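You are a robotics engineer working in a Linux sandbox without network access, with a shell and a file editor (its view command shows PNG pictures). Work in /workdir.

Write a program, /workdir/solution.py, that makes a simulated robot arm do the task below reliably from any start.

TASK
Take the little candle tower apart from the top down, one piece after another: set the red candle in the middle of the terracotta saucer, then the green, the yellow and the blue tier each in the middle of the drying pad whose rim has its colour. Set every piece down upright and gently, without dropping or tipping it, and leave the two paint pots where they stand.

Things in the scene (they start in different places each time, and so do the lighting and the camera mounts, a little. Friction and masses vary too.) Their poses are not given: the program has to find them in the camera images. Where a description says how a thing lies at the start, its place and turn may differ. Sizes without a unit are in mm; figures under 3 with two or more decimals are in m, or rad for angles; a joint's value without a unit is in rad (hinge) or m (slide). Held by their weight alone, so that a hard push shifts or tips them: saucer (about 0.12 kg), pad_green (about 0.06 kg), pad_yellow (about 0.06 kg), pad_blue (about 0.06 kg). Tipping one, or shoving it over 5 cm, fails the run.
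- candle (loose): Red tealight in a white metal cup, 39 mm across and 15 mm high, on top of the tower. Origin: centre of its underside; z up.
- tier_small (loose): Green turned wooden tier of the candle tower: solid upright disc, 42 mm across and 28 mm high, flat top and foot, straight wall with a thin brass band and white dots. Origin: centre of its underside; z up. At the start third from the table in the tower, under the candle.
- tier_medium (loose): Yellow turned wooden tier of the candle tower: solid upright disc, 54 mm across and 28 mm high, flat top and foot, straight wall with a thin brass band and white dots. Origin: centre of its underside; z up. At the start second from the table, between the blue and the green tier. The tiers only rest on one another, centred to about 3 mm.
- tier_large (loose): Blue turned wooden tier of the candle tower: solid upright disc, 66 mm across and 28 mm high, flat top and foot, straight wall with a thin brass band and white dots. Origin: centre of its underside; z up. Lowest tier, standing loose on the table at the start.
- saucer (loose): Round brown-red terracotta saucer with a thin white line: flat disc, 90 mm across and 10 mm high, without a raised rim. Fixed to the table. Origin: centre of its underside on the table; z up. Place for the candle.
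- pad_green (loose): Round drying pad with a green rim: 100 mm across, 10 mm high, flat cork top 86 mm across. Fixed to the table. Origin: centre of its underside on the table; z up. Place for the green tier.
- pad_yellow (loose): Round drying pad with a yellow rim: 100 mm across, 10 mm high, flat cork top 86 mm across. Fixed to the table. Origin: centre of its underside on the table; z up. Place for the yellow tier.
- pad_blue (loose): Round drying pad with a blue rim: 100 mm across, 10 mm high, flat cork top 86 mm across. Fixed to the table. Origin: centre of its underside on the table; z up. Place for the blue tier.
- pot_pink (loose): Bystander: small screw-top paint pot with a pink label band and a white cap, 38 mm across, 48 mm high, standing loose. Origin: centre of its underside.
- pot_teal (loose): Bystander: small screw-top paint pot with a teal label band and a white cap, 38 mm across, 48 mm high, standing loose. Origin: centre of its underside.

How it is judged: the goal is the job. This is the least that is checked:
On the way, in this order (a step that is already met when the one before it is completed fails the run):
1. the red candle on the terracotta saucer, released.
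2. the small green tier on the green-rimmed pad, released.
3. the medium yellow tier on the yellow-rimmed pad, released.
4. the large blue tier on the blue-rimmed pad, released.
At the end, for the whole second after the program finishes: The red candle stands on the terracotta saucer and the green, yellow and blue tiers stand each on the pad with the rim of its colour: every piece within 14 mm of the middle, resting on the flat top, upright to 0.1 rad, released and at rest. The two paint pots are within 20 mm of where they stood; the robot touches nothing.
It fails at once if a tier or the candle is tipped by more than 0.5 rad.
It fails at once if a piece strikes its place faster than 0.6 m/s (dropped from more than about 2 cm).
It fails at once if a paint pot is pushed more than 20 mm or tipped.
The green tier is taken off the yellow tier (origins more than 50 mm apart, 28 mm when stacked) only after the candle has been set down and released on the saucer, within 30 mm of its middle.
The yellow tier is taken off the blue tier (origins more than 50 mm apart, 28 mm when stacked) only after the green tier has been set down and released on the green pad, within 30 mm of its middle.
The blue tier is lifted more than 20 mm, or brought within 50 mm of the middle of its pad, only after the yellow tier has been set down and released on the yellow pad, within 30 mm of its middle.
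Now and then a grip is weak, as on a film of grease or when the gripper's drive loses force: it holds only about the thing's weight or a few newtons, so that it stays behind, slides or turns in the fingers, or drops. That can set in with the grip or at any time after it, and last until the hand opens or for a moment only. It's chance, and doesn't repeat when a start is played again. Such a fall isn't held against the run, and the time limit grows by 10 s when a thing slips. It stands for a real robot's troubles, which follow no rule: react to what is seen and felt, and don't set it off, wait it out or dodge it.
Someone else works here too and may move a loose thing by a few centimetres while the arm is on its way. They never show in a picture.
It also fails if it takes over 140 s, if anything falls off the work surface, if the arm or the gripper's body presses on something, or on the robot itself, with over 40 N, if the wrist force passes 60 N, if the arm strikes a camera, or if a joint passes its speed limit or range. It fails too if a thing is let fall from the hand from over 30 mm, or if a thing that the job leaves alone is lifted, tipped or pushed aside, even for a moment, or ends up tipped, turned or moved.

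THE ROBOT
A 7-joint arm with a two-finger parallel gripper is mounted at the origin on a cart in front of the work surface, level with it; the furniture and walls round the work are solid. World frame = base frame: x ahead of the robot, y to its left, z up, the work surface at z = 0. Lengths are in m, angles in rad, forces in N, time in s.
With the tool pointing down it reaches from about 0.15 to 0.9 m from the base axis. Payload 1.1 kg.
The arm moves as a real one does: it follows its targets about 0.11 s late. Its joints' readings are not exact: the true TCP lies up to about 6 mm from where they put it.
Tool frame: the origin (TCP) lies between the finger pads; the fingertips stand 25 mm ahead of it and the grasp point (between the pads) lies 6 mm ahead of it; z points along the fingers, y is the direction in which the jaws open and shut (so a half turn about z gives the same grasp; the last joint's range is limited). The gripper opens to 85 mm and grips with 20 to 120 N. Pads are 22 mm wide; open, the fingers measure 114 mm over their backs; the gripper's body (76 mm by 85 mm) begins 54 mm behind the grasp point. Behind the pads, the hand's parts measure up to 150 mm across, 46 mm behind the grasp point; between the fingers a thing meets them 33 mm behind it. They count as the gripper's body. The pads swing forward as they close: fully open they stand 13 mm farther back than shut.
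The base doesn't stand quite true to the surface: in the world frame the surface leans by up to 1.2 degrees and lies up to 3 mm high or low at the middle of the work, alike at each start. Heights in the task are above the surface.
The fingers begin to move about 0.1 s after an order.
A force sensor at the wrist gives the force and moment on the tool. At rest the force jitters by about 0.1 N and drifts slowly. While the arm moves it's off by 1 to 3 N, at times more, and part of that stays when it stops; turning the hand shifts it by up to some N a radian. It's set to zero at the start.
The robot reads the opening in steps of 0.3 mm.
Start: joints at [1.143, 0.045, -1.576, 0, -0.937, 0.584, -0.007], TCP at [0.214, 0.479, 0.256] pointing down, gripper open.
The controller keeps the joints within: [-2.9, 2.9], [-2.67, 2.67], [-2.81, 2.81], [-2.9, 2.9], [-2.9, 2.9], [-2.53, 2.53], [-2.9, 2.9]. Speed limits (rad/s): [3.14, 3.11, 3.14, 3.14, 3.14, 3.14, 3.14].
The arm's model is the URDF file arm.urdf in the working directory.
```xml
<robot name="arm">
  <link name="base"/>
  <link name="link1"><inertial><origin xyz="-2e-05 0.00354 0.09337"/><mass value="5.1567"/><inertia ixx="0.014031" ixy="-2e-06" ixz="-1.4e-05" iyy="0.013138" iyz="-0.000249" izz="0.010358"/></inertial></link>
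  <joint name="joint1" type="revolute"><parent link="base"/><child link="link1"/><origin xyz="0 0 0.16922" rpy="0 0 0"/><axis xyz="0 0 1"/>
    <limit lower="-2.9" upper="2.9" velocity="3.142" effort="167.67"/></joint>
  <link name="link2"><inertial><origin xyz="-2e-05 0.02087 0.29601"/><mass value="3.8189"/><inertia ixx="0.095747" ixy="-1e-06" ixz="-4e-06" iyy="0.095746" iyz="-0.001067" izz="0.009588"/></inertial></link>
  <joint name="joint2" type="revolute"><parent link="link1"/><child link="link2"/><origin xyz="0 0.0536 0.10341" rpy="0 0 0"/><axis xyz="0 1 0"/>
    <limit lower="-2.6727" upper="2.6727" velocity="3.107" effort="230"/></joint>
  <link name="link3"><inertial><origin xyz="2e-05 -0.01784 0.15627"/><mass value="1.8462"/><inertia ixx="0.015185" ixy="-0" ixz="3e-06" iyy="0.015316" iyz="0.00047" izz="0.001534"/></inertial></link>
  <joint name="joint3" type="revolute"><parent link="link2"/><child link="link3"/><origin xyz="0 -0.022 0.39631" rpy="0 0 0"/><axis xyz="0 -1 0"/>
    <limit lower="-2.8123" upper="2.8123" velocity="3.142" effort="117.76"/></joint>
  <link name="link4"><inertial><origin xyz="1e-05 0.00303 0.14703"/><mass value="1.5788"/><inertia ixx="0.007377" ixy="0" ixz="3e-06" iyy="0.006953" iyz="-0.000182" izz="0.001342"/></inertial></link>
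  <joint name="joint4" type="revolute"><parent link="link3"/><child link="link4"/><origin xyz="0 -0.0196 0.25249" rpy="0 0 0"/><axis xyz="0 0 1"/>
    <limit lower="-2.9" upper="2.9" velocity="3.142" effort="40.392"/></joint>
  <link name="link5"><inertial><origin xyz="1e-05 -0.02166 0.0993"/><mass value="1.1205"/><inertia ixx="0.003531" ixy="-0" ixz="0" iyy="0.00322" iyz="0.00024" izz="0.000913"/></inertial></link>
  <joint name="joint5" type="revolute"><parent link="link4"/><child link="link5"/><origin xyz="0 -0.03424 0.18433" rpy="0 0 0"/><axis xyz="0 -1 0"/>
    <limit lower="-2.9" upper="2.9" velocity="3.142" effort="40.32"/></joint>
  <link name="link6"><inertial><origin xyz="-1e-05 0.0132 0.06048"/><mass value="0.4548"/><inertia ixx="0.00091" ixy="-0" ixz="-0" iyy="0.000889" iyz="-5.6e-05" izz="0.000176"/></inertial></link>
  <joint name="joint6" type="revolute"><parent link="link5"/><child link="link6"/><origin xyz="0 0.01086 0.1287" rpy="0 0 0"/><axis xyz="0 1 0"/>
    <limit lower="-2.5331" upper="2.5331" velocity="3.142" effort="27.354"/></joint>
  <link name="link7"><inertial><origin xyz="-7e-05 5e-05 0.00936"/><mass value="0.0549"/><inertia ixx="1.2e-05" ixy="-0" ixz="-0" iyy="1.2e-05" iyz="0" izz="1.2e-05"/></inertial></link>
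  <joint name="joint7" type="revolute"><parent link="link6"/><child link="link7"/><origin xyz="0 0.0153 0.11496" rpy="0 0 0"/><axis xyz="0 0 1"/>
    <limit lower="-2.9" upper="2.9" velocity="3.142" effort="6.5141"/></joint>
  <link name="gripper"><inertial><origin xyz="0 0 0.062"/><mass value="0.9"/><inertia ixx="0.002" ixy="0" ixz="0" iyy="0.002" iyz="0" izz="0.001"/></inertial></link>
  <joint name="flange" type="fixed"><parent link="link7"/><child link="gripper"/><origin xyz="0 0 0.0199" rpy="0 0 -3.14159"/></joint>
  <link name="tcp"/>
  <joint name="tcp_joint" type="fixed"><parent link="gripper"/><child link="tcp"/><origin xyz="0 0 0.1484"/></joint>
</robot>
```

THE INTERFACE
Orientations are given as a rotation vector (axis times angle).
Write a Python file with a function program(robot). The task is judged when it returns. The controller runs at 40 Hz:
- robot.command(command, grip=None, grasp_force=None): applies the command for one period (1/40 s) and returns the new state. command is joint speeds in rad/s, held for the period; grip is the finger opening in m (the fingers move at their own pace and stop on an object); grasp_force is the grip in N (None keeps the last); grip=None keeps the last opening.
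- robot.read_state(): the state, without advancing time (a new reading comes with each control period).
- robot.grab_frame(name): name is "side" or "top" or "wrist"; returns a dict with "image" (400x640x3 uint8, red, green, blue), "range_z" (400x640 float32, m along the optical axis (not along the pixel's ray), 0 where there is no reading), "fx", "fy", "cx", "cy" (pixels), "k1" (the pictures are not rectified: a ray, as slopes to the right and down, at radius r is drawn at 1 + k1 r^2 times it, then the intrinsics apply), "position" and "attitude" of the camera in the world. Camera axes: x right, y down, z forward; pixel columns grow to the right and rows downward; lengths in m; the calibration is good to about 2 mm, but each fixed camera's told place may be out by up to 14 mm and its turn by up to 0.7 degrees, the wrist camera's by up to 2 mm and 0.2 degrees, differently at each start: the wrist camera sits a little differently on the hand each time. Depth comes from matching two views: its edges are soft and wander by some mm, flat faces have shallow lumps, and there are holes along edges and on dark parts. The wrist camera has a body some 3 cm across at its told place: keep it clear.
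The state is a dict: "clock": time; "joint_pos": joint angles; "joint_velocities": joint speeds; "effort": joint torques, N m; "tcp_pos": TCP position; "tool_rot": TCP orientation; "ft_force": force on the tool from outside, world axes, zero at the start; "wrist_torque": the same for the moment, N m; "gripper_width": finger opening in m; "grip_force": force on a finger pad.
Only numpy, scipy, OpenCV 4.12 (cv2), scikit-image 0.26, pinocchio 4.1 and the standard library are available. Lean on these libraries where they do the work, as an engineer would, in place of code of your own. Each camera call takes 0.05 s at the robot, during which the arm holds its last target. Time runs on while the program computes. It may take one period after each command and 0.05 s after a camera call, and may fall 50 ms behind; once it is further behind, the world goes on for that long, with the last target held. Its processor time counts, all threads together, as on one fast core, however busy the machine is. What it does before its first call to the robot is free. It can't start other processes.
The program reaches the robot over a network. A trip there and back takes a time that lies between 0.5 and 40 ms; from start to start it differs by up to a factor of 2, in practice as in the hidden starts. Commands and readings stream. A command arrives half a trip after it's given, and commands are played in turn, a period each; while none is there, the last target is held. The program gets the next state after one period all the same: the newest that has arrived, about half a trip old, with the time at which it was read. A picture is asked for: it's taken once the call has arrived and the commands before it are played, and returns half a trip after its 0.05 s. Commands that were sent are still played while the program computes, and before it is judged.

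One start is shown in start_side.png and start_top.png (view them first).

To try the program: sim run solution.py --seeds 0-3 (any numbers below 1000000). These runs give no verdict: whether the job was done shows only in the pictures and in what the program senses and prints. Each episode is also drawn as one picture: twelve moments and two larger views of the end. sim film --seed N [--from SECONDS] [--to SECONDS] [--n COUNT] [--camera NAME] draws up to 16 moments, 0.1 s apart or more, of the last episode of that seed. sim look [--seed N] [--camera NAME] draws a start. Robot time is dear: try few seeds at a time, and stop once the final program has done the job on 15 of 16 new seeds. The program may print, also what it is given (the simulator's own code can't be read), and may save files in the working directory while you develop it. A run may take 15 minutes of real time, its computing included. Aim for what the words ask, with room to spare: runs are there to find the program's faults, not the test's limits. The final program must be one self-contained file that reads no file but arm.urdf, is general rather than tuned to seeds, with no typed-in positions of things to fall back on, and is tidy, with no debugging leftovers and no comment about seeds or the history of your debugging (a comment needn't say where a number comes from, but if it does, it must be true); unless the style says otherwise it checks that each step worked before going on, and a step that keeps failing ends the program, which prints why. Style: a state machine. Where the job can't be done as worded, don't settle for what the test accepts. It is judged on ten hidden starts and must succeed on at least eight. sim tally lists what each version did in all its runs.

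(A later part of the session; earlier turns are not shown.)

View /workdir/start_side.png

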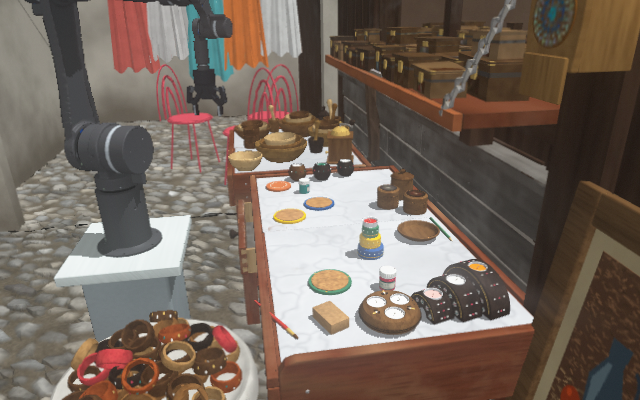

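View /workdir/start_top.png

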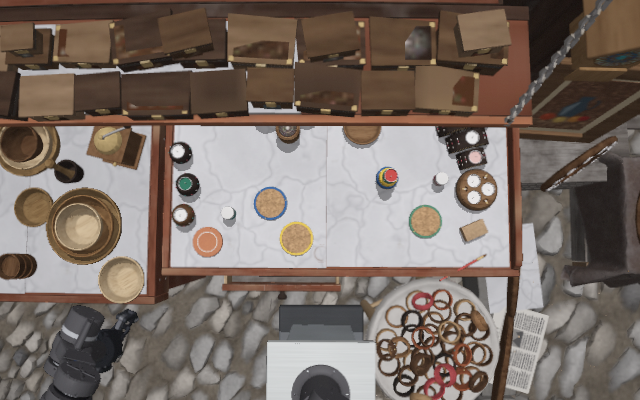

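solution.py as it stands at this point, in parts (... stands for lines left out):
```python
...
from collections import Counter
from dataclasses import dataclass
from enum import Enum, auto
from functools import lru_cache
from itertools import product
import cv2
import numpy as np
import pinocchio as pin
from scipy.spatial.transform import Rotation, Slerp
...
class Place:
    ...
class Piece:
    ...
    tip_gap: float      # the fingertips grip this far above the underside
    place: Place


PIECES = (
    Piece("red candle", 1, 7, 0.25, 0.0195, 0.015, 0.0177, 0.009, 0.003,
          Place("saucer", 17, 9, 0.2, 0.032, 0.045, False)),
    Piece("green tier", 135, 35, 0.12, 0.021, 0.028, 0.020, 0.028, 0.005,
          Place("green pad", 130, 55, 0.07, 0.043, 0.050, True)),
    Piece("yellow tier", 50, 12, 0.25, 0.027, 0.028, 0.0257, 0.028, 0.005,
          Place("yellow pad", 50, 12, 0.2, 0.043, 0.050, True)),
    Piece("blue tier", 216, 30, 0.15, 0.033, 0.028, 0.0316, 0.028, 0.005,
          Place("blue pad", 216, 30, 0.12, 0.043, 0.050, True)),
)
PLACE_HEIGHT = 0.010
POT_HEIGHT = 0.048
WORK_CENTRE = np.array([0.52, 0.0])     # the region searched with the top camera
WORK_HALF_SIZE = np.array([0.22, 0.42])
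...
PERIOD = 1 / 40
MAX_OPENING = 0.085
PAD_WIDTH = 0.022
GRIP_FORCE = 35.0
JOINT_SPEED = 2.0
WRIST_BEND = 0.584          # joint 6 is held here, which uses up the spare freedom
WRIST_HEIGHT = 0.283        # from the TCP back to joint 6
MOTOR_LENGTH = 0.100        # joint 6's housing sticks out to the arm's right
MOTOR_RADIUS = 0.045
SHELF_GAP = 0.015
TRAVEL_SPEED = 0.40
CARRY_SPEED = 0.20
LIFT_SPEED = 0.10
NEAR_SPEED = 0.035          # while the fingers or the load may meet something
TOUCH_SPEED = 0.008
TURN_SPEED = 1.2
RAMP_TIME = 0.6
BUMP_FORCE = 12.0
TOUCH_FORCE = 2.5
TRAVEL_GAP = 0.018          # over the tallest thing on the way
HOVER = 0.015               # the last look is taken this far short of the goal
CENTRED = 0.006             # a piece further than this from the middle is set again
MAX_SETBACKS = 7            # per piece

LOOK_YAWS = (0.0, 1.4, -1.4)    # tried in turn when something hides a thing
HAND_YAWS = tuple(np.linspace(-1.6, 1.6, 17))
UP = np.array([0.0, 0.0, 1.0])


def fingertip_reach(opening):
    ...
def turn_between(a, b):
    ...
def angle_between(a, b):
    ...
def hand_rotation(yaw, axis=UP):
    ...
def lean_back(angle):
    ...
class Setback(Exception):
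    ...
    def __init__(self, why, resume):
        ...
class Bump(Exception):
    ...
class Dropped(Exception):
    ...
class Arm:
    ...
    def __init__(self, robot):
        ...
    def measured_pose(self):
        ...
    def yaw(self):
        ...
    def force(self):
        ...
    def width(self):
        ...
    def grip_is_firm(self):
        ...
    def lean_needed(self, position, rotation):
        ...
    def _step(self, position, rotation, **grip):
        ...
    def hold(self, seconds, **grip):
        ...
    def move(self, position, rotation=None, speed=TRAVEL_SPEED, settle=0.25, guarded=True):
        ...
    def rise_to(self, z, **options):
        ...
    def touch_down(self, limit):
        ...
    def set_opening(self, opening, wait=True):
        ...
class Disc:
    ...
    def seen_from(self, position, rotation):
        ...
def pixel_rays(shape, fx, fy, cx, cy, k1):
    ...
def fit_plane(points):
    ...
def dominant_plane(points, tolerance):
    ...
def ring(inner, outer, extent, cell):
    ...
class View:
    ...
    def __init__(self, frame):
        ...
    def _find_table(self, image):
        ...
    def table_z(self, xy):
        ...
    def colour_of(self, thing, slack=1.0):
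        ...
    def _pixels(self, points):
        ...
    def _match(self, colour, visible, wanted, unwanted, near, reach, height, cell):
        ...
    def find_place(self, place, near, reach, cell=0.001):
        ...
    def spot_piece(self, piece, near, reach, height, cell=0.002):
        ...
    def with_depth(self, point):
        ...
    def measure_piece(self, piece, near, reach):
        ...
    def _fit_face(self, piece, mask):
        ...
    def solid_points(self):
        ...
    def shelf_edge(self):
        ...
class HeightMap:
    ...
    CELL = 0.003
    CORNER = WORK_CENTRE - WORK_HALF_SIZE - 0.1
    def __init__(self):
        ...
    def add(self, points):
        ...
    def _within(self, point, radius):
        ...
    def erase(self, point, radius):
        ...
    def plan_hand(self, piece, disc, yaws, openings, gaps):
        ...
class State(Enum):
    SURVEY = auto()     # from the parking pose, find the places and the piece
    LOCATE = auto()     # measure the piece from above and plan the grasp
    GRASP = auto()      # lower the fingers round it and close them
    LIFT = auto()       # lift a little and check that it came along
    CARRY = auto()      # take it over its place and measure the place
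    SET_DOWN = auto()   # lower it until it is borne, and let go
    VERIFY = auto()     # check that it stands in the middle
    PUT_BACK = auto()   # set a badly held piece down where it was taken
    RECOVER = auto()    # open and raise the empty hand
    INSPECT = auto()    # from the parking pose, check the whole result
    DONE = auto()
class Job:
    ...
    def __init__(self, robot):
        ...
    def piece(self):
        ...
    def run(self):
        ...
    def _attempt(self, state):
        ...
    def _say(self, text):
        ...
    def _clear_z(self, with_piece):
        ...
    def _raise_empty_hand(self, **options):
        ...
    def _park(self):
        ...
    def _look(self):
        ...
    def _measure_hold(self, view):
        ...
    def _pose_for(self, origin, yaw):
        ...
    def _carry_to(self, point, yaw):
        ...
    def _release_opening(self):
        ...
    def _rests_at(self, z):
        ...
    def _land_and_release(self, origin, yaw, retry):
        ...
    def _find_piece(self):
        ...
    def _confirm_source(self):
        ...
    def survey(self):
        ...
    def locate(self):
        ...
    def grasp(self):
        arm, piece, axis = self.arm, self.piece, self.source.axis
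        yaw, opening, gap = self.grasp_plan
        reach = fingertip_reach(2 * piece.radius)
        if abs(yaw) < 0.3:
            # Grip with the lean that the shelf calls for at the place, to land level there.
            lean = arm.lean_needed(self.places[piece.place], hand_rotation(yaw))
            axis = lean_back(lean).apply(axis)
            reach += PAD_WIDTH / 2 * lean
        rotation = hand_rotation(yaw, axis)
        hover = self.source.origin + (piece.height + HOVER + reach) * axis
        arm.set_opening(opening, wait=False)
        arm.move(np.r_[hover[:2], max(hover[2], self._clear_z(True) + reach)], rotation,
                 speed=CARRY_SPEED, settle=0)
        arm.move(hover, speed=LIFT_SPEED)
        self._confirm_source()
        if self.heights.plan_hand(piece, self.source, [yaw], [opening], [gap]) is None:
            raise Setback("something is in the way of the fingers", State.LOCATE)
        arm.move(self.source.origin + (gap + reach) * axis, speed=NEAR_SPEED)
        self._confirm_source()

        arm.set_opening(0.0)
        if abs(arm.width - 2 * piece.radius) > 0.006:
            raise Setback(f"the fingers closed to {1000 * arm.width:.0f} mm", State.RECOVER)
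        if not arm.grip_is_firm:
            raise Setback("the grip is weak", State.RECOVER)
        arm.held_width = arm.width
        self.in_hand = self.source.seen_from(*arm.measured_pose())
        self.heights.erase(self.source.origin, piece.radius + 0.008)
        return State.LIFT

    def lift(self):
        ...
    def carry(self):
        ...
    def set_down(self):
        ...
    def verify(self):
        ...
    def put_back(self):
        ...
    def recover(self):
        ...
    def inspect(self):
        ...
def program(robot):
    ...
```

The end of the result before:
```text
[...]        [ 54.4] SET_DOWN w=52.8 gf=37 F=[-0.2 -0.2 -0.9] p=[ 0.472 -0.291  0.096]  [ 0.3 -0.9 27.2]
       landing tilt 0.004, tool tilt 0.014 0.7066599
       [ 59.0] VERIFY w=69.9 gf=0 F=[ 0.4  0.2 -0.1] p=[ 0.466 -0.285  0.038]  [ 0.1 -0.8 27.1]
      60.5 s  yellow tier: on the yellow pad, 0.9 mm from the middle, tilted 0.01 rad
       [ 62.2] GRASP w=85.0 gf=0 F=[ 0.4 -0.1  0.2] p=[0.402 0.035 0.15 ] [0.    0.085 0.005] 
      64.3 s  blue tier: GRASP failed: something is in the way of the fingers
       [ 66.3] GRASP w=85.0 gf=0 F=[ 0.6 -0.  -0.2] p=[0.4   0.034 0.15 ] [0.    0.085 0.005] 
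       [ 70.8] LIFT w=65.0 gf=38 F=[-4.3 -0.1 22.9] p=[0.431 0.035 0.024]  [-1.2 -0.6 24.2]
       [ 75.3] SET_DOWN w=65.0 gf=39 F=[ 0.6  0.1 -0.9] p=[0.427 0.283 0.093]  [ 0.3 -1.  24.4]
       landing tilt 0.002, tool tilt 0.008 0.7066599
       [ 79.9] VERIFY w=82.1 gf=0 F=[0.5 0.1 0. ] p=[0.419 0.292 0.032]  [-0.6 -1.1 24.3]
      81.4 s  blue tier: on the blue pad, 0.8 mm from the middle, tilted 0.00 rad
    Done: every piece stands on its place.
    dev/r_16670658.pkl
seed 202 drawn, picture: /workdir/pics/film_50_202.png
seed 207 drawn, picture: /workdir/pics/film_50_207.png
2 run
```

```bash
cd /workdir; cat > dev/t5.py <<'E'
import sys;sys.path.insert(0,'/workdir')
from solution import *
import pickle
np.set_printoptions(precision=1,suppress=True,linewidth=200)
F,L=pickle.load(open('dev/r_16670658.pkl','rb'));P=PIECES[3];H=HeightMap();T=[]
for f in F:
    if f['name']!='wrist' or not 61<f['state']['clock']<71:continue
    f['range_z']=(f['range_z']/2e4).astype('f4');v=View(f);s=f['state'];d=v.measure_piece(P,s['tcp_pos'],.1)
    pts=v.solid_points();x,y,z=((pts-s['tcp_pos'])@Rotation.from_rotvec(s['tool_rot']).as_matrix()).T
    H.add(pts[(abs(x)>.05)|(abs(y)>.085)|(z>.03)]);d.axis=v.up
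    q=np.c_[H.xy.reshape(-1,2),H.z.ravel()];q=q[np.isfinite(q[:,2])]-d.origin;q=turn_between(v.up,UP).apply(q)
    m=(np.hypot(q[:,0],q[:,1])>.038)&(abs(q[:,0])<.014)&(abs(q[:,1])<.0585)
    print(s['clock'],'underside over table',(d.origin[2]-v.table_z(d.origin[:2]))*1e3,'max',q[m][:,2].max()*1e3,q[m&(q[:,2]>.0035)]*1e3);T.append(f['image'][...,::-1])
cv2.imwrite('dev/a.png',np.hstack(T[:2]))
E
python dev/t5.py
```

View /workdir/dev/a.png

```text
62.2667 underside over table -1.6597283470579043 max 3.987569455989156 [[-13.  -39.4   4. ]
 [ -7.  -39.4   3.9]
 [ -4.  -39.4   3.5]]
64.3583 underside over table -1.6336096517608452 max 4.770711980844032 [[-13.3 -39.9   4.8]
 [-10.3 -39.9   4.2]
 [ -7.3 -39.9   4.6]]
66.35 underside over table -1.6339774290873899 max 3.2103388288201993 []
68.4333 underside over table -1.6599297031357807 max 3.827303287113488 [[-13.5 -39.8   3.6]
 [-10.5 -39.8   3.6]
 [ -7.5 -39.8   3.8]]
70.45 underside over table -1.670507242338828 max 4.12012335726671 [[-13.6 -40.4   3.9]
 [-10.6 -40.4   3.9]
 [ -7.6 -40.5   4.1]
 [ -1.6 -40.4   3.7]]
```

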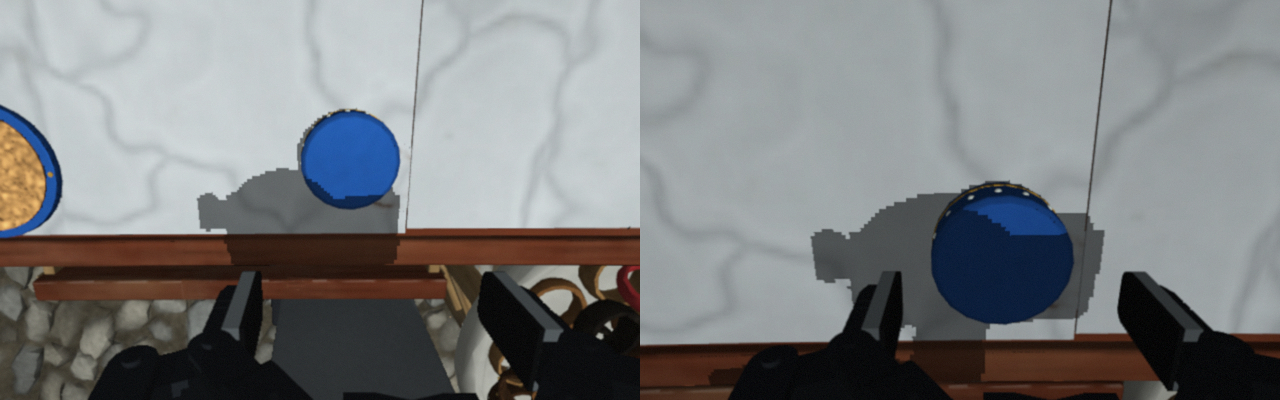

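```bash
cd /workdir; rm dev/r_*; python - <<'E'
s=open('solution.py').read()
assert s.count('0.028, 0.005,')==3
s=s.replace('0.028, 0.005,','0.028, 0.006,')
a='''        if self.heights.plan_hand(piece, self.source, [yaw], [opening], [gap]) is None:
'''
assert a in s
s=s.replace(a,'''        if not self.heights.plan_hand(piece, self.source, [yaw], [opening], [gap + DEPTH_SMEAR]):
''').replace("MAX_SETBACKS = 7","DEPTH_SMEAR = 0.003         # the table reads up to this much too high beside an edge\nMAX_SETBACKS = 7")
open('solution.py','w').write(s)
E
awk 'length>100' solution.py; sim run solution.py --seeds 300-307 | grep -v drawn
```

```text
seed 300: ran (87.07 s, 0.12 s of it while the program computed)
  peaks (forces smoothed over 0.04 s; joint_speed as a share of its limit): {'wrist_N': 20.19, 'joint_speed': 0.36}; upsets: ['saucer was moved 15 mm at 2.5 s']
  printed:
       8.1 s  red candle: LIFT failed: it is not held firmly
      17.1 s  red candle: LIFT failed: it slipped out of the fingers
      33.6 s  red candle: on the saucer, 0.4 mm from the middle, tilted 0.01 rad
      49.9 s  green tier: on the green pad, 0.9 mm from the middle, tilted 0.01 rad
      66.4 s  yellow tier: on the yellow pad, 1.9 mm from the middle, tilted 0.00 rad
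      84.0 s  blue tier: on the blue pad, 0.4 mm from the middle, tilted 0.00 rad
    Done: every piece stands on its place.
seed 301: ran (72.98 s, 0.14 s of it while the program computed)
  peaks (forces smoothed over 0.04 s; joint_speed as a share of its limit): {'wrist_N': 10.38, 'joint_speed': 0.29}; upsets: ['saucer was moved 23 mm at 1.1 s']
  printed:
      17.7 s  red candle: on the saucer, 1.8 mm from the middle, tilted 0.01 rad
      34.9 s  green tier: on the green pad, 0.7 mm from the middle, tilted 0.01 rad
      51.6 s  yellow tier: on the yellow pad, 2.6 mm from the middle, tilted 0.00 rad
      68.9 s  blue tier: on the blue pad, 0.9 mm from the middle, tilted 0.00 rad
    Done: every piece stands on its place.
seed 302: ran (79.58 s, 0.14 s of it while the program computed)
  peaks (forces smoothed over 0.04 s; joint_speed as a share of its limit): {'wrist_N': 16.44, 'joint_speed': 0.61}; upsets: ['saucer was moved 35 mm at 4.9 s']
  printed:
      17.5 s  red candle: on the saucer, 1.1 mm from the middle, tilted 0.01 rad
      33.2 s  green tier: on the green pad, 0.2 mm from the middle, tilted 0.01 rad
      52.6 s  yellow tier: on the yellow pad, 2.6 mm from the middle, tilted 0.00 rad
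      70.5 s  blue tier: on the blue pad, 0.6 mm from the middle, tilted 0.00 rad
      72.6 s  yellow tier: looks out of place from above; taking a closer look
      75.5 s  yellow tier: on the yellow pad, 2.2 mm from the middle, tilted 0.00 rad
    Done: every piece stands on its place.
seed 303: ran (69.53 s, 0.13 s of it while the program computed)
  peaks (forces smoothed over 0.04 s; joint_speed as a share of its limit): {'wrist_N': 19.56, 'joint_speed': 0.34}
  printed:
      17.2 s  red candle: on the saucer, 1.2 mm from the middle, tilted 0.01 rad
      33.1 s  green tier: on the green pad, 1.2 mm from the middle, tilted 0.01 rad
      49.6 s  yellow tier: on the yellow pad, 0.7 mm from the middle, tilted 0.00 rad
      66.1 s  blue tier: on the blue pad, 0.7 mm from the middle, tilted 0.00 rad
    Done: every piece stands on its place.
seed 304: ran (79.35 s, 0.08 s of it while the program computed)
  peaks (forces smoothed over 0.04 s; joint_speed as a share of its limit): {'wrist_N': 15.15, 'joint_speed': 0.28}
  printed:
      17.9 s  red candle: on the saucer, 0.9 mm from the middle, tilted 0.01 rad
      35.3 s  green tier: on the green pad, 1.1 mm from the middle, tilted 0.01 rad
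      42.8 s  yellow tier: LIFT failed: it is not held firmly
      59.5 s  yellow tier: on the yellow pad, 1.1 mm from the middle, tilted 0.00 rad
      75.7 s  blue tier: on the blue pad, 1.3 mm from the middle, tilted 0.00 rad
    Done: every piece stands on its place.
seed 305: ran (75.66 s, 0.08 s of it while the program computed)
  peaks (forces smoothed over 0.04 s; joint_speed as a share of its limit): {'wrist_N': 18.34, 'joint_speed': 0.34}; upsets: ['saucer was moved 32 mm at 1.6 s']
  printed:
      19.0 s  red candle: on the saucer, 0.5 mm from the middle, tilted 0.01 rad
      35.4 s  green tier: on the green pad, 1.7 mm from the middle, tilted 0.00 rad
      53.1 s  yellow tier: on the yellow pad, 1.0 mm from the middle, tilted 0.00 rad
      72.6 s  blue tier: on the blue pad, 1.3 mm from the middle, tilted 0.00 rad
    Done: every piece stands on its place.
seed 306: ran (68.31 s, 0.13 s of it while the program computed)
  peaks (forces smoothed over 0.04 s; joint_speed as a share of its limit): {'wrist_N': 19.0, 'joint_speed': 0.37}; upsets: ['saucer was moved 31 mm at 1.6 s']
  printed:
      17.0 s  red candle: on the saucer, 1.2 mm from the middle, tilted 0.01 rad
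      31.8 s  green tier: on the green pad, 0.3 mm from the middle, tilted 0.01 rad
      47.3 s  yellow tier: on the yellow pad, 1.4 mm from the middle, tilted 0.00 rad
      64.2 s  blue tier: on the blue pad, 1.2 mm from the middle, tilted 0.00 rad
    Done: every piece stands on its place.
seed 307: ran (76.63 s, 0.08 s of it while the program computed)
  peaks (forces smoothed over 0.04 s; joint_speed as a share of its limit): {'wrist_N': 17.41, 'joint_speed': 0.41}
  printed:
      20.2 s  red candle: on the saucer, 1.3 mm from the middle, tilted 0.01 rad
      38.4 s  green tier: on the green pad, 0.9 mm from the middle, tilted 0.01 rad
      54.9 s  yellow tier: on the yellow pad, 1.0 mm from the middle, tilted 0.00 rad
      73.2 s  blue tier: on the blue pad, 0.2 mm from the middle, tilted 0.00 rad
    Done: every piece stands on its place.
8 run
```

```bash
cd /workdir; sim run solution.py --seeds 308-315 | grep -v drawn; sim tally | tail -4; python -c "
import cv2,glob,numpy as np
I=[cv2.imread(sorted(glob.glob('pics/film_*_%d.png'%s))[-1])[790:990,720:1140] for s in range(300,316)]
cv2.imwrite('dev/a.png',np.vstack([np.hstack(I[k:k+4]) for k in range(0,16,4)]))"; sed -n 1,135p solution.py
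```

View /workdir/dev/a.png

```text
seed 308: ran (80.57 s, 0.12 s of it while the program computed)
  peaks (forces smoothed over 0.04 s; joint_speed as a share of its limit): {'wrist_N': 19.99, 'joint_speed': 0.34}; upsets: ['saucer was moved 21 mm at 1.2 s']
  printed:
      18.3 s  red candle: on the saucer, 0.6 mm from the middle, tilted 0.00 rad
      35.4 s  green tier: on the green pad, 0.3 mm from the middle, tilted 0.01 rad
      51.8 s  yellow tier: on the yellow pad, 1.2 mm from the middle, tilted 0.00 rad
      59.6 s  blue tier: CARRY failed: it slipped out of the fingers
      76.7 s  blue tier: on the blue pad, 1.2 mm from the middle, tilted 0.00 rad
    Done: every piece stands on its place.
seed 309: ran (84.93 s, 0.12 s of it while the program computed)
  peaks (forces smoothed over 0.04 s; joint_speed as a share of its limit): {'wrist_N': 16.25, 'joint_speed': 0.36}
  printed:
       8.2 s  red candle: LIFT failed: it is not held firmly
      27.7 s  red candle: on the saucer, 0.6 mm from the middle, tilted 0.01 rad
      44.6 s  green tier: on the green pad, 0.5 mm from the middle, tilted 0.01 rad
      63.3 s  yellow tier: on the yellow pad, 0.3 mm from the middle, tilted 0.01 rad
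      81.8 s  blue tier: on the blue pad, 0.2 mm from the middle, tilted 0.00 rad
    Done: every piece stands on its place.
seed 310: ran (80.09 s, 0.12 s of it while the program computed)
  peaks (forces smoothed over 0.04 s; joint_speed as a share of its limit): {'wrist_N': 15.55, 'joint_speed': 0.28}
  printed:
       7.7 s  red candle: LIFT failed: it is not held firmly
      27.2 s  red candle: on the saucer, 1.1 mm from the middle, tilted 0.01 rad
      43.6 s  green tier: on the green pad, 0.3 mm from the middle, tilted 0.01 rad
      60.4 s  yellow tier: on the yellow pad, 1.4 mm from the middle, tilted 0.00 rad
      76.5 s  blue tier: on the blue pad, 0.4 mm from the middle, tilted 0.00 rad
    Done: every piece stands on its place.
seed 311: ran (96.92 s, 0.13 s of it while the program computed)
  peaks (forces smoothed over 0.04 s; joint_speed as a share of its limit): {'wrist_N': 18.66, 'joint_speed': 0.47}
  printed:
       7.9 s  red candle: LIFT failed: it is not held firmly
      28.1 s  red candle: on the saucer, 1.7 mm from the middle, tilted 0.01 rad
      35.5 s  green tier: LIFT failed: it is not held firmly
      43.4 s  green tier: LIFT failed: it is not held firmly
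      60.0 s  green tier: on the green pad, 1.0 mm from the middle, tilted 0.00 rad
      76.7 s  yellow tier: on the yellow pad, 0.2 mm from the middle, tilted 0.00 rad
      93.4 s  blue tier: on the blue pad, 0.8 mm from the middle, tilted 0.00 rad
    Done: every piece stands on its place.
seed 312: ran (70.33 s, 0.07 s of it while the program computed)
  peaks (forces smoothed over 0.04 s; joint_speed as a share of its limit): {'wrist_N': 18.94, 'joint_speed': 0.32}; upsets: ['saucer was moved 31 mm at 9.7 s']
  printed:
      17.9 s  red candle: on the saucer, 1.2 mm from the middle, tilted 0.01 rad
      34.2 s  green tier: on the green pad, 0.7 mm from the middle, tilted 0.00 rad
      50.7 s  yellow tier: on the yellow pad, 0.7 mm from the middle, tilted 0.00 rad
      67.2 s  blue tier: on the blue pad, 0.8 mm from the middle, tilted 0.00 rad
    Done: every piece stands on its place.
seed 313: ran (72.83 s, 0.11 s of it while the program computed)
  peaks (forces smoothed over 0.04 s; joint_speed as a share of its limit): {'wrist_N': 15.24, 'joint_speed': 0.35}; upsets: ['saucer was moved 16 mm at 1.9 s']
  printed:
      18.2 s  red candle: on the saucer, 1.8 mm from the middle, tilted 0.01 rad
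      34.2 s  green tier: on the green pad, 1.7 mm from the middle, tilted 0.01 rad
      51.5 s  yellow tier: on the yellow pad, 0.4 mm from the middle, tilted 0.00 rad
      69.4 s  blue tier: on the blue pad, 0.1 mm from the middle, tilted 0.00 rad
    Done: every piece stands on its place.
seed 314: ran (69.74 s, 0.11 s of it while the program computed)
  peaks (forces smoothed over 0.04 s; joint_speed as a share of its limit): {'wrist_N': 16.11, 'joint_speed': 0.37}; upsets: ['saucer was moved 18 mm at 1.8 s']
  printed:
      17.0 s  red candle: on the saucer, 1.5 mm from the middle, tilted 0.00 rad
      32.2 s  green tier: on the green pad, 0.9 mm from the middle, tilted 0.01 rad
      48.2 s  yellow tier: on the yellow pad, 1.0 mm from the middle, tilted 0.00 rad
      65.6 s  blue tier: on the blue pad, 1.1 mm from the middle, tilted 0.00 rad
    Done: every piece stands on its place.
seed 315: ran (81.67 s, 0.08 s of it while the program computed)
  peaks (forces smoothed over 0.04 s; joint_speed as a share of its limit): {'wrist_N': 14.69, 'joint_speed': 0.53}
  printed:
       7.1 s  red candle: LIFT failed: it slipped out of the fingers
      24.3 s  red candle: on the saucer, 1.2 mm from the middle, tilted 0.01 rad
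      41.5 s  green tier: on the green pad, 0.3 mm from the middle, tilted 0.01 rad
      61.7 s  yellow tier: on the yellow pad, 2.2 mm from the middle, tilted 0.01 rad
      78.4 s  blue tier: on the blue pad, 0.7 mm from the middle, tilted 0.00 rad
    Done: every piece stands on its place.
8 run
version 10, dev/dbg.py: 1 runs, on seeds 207; peak wrist force 14 N, highest fall 0 mm, largest shift of a thing to be left alone 0 mm
version 11, dev/dbg.py: 1 runs, on seeds 207; peak wrist force 14 N, highest fall 0 mm, largest shift of a thing to be left alone 0 mm
version 12, dev/dbg.py: 2 runs, on seeds 202,207; peak wrist force 24 N, highest fall 0 mm, largest shift of a thing to be left alone 0 mm
version 13, solution.py as it stands: 16 runs, on seeds 300-315; peak wrist force 20 N, highest fall 1 mm, largest shift of a thing to be left alone 0 mm
"""Take the candle tower apart from the top down and set each piece on its place.

The top camera finds things roughly; the wrist camera measures them just before
each grasp and set-down, and checks the result. `Job` is the state machine.
Units are m, rad, N and s; hues are in degrees.
"""
from collections import Counter
from dataclasses import dataclass
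from enum import Enum, auto
from functools import lru_cache
from itertools import product

import cv2
import numpy as np
import pinocchio as pin
from scipy.spatial.transform import Rotation, Slerp

cv2.setNumThreads(1)


# ---------------------------------------------------------------- the things

@dataclass(frozen=True)
class Place:
    name: str
    hue: float
    hue_tolerance: float
    min_saturation: float
    inner: float        # the colour fills the ring between these two radii
    outer: float
    is_rim: bool        # whether another colour lies inside the ring


@dataclass(frozen=True)
class Piece:
    name: str
    hue: float
    hue_tolerance: float
    min_saturation: float
    radius: float
    height: float
    face_radius: float  # of the flat, coloured top face
    face_height: float  # the wax lies low in its cup
    tip_gap: float      # the fingertips grip this far above the underside
    place: Place


PIECES = (
    Piece("red candle", 1, 7, 0.25, 0.0195, 0.015, 0.0177, 0.009, 0.003,
          Place("saucer", 17, 9, 0.2, 0.032, 0.045, False)),
    Piece("green tier", 135, 35, 0.12, 0.021, 0.028, 0.020, 0.028, 0.006,
          Place("green pad", 130, 55, 0.07, 0.043, 0.050, True)),
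    Piece("yellow tier", 50, 12, 0.25, 0.027, 0.028, 0.0257, 0.028, 0.006,
          Place("yellow pad", 50, 12, 0.2, 0.043, 0.050, True)),
    Piece("blue tier", 216, 30, 0.15, 0.033, 0.028, 0.0316, 0.028, 0.006,
          Place("blue pad", 216, 30, 0.12, 0.043, 0.050, True)),
)
PLACE_HEIGHT = 0.010
POT_HEIGHT = 0.048
WORK_CENTRE = np.array([0.52, 0.0])     # the region searched with the top camera
WORK_HALF_SIZE = np.array([0.22, 0.42])

# ----------------------------------------------------------------- the robot

PERIOD = 1 / 40
MAX_OPENING = 0.085
PAD_WIDTH = 0.022
GRIP_FORCE = 35.0
JOINT_SPEED = 2.0
WRIST_BEND = 0.584          # joint 6 is held here, which uses up the spare freedom
WRIST_HEIGHT = 0.283        # from the TCP back to joint 6
MOTOR_LENGTH = 0.100        # joint 6's housing sticks out to the arm's right
MOTOR_RADIUS = 0.045
SHELF_GAP = 0.015

TRAVEL_SPEED = 0.40
CARRY_SPEED = 0.20
LIFT_SPEED = 0.10
NEAR_SPEED = 0.035          # while the fingers or the load may meet something
TOUCH_SPEED = 0.008
TURN_SPEED = 1.2
RAMP_TIME = 0.6
BUMP_FORCE = 12.0
TOUCH_FORCE = 2.5
TRAVEL_GAP = 0.018          # over the tallest thing on the way
HOVER = 0.015               # the last look is taken this far short of the goal
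CENTRED = 0.006             # a piece further than this from the middle is set again
DEPTH_SMEAR = 0.003         # the table reads up to this much too high beside an edge
MAX_SETBACKS = 7            # per piece

LOOK_YAWS = (0.0, 1.4, -1.4)    # tried in turn when something hides a thing
HAND_YAWS = tuple(np.linspace(-1.6, 1.6, 17))
UP = np.array([0.0, 0.0, 1.0])


def fingertip_reach(opening):
    """How far the fingertips stand ahead of the TCP: the pads swing on 57.5 mm links."""
    return 0.025 - 0.0575 + np.sqrt(0.0575 ** 2 - (opening / 2 - 0.0055) ** 2)


def turn_between(a, b):
    """The least rotation that takes direction a to direction b."""
    return Rotation.align_vectors([b], [a])[0]


def angle_between(a, b):
    return float(np.arccos(np.clip(a @ b, -1.0, 1.0)))


def hand_rotation(yaw, axis=UP):
    """The tool pointing down along `axis`; at yaw 0 the jaws open along world y."""
    return turn_between(UP, axis) * Rotation.from_euler("xz", [np.pi, yaw])


def lean_back(angle):
    """The rotation that tilts the top of the hand towards the robot's side of the table."""
    return Rotation.from_rotvec([0.0, -angle, 0.0])


class Setback(Exception):
    """A step didn't work; `resume` is the state that deals with it."""

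    def __init__(self, why, resume):
        super().__init__(why)
        self.resume = resume


class Bump(Exception):
    """The hand met something while it moved."""


class Dropped(Exception):
    """The piece has left the fingers."""
```

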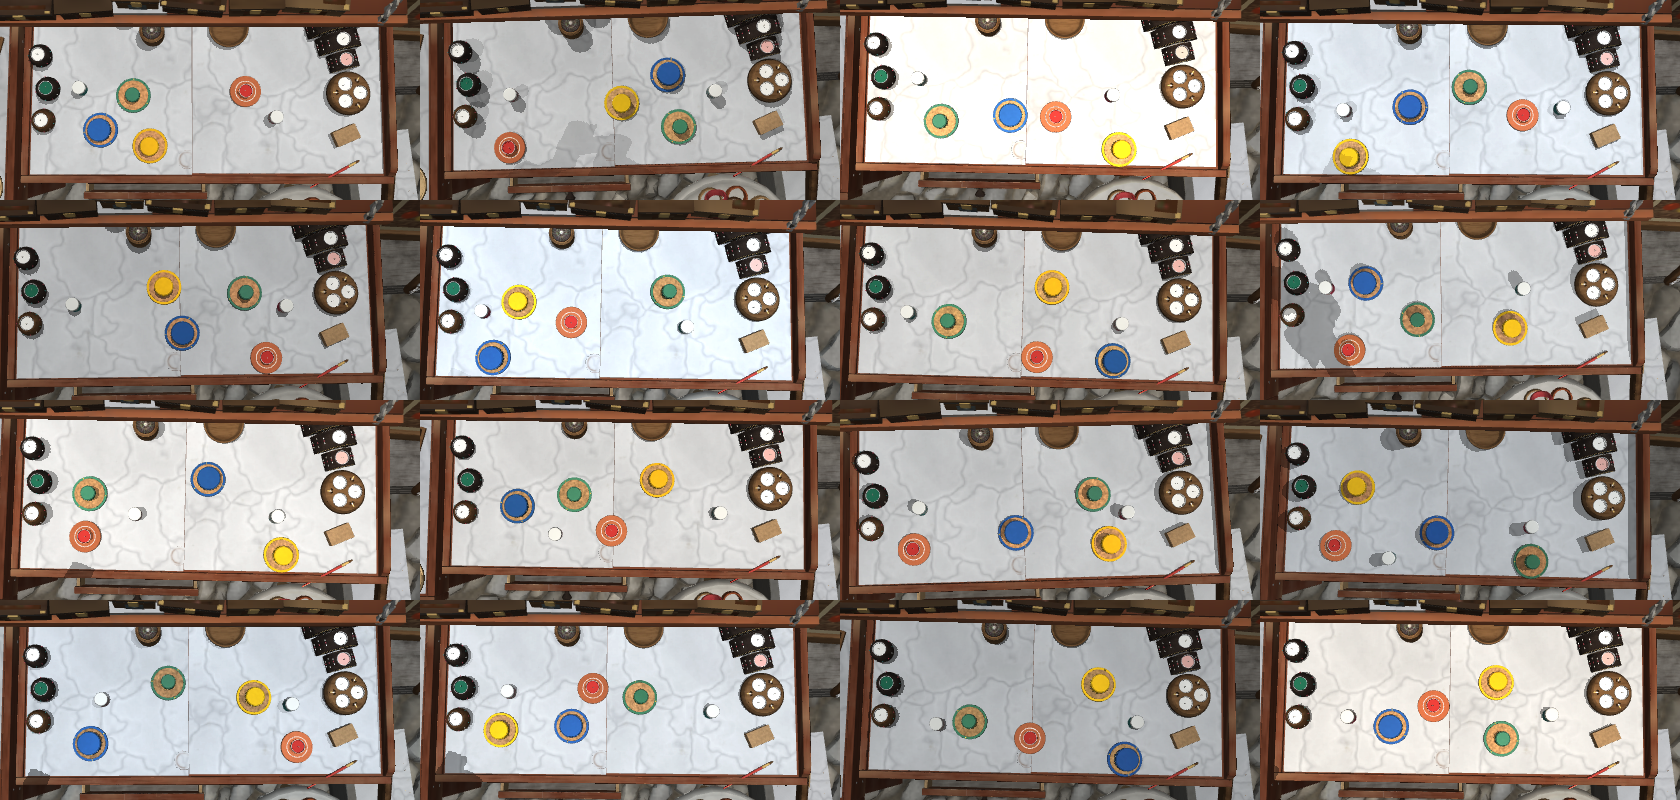

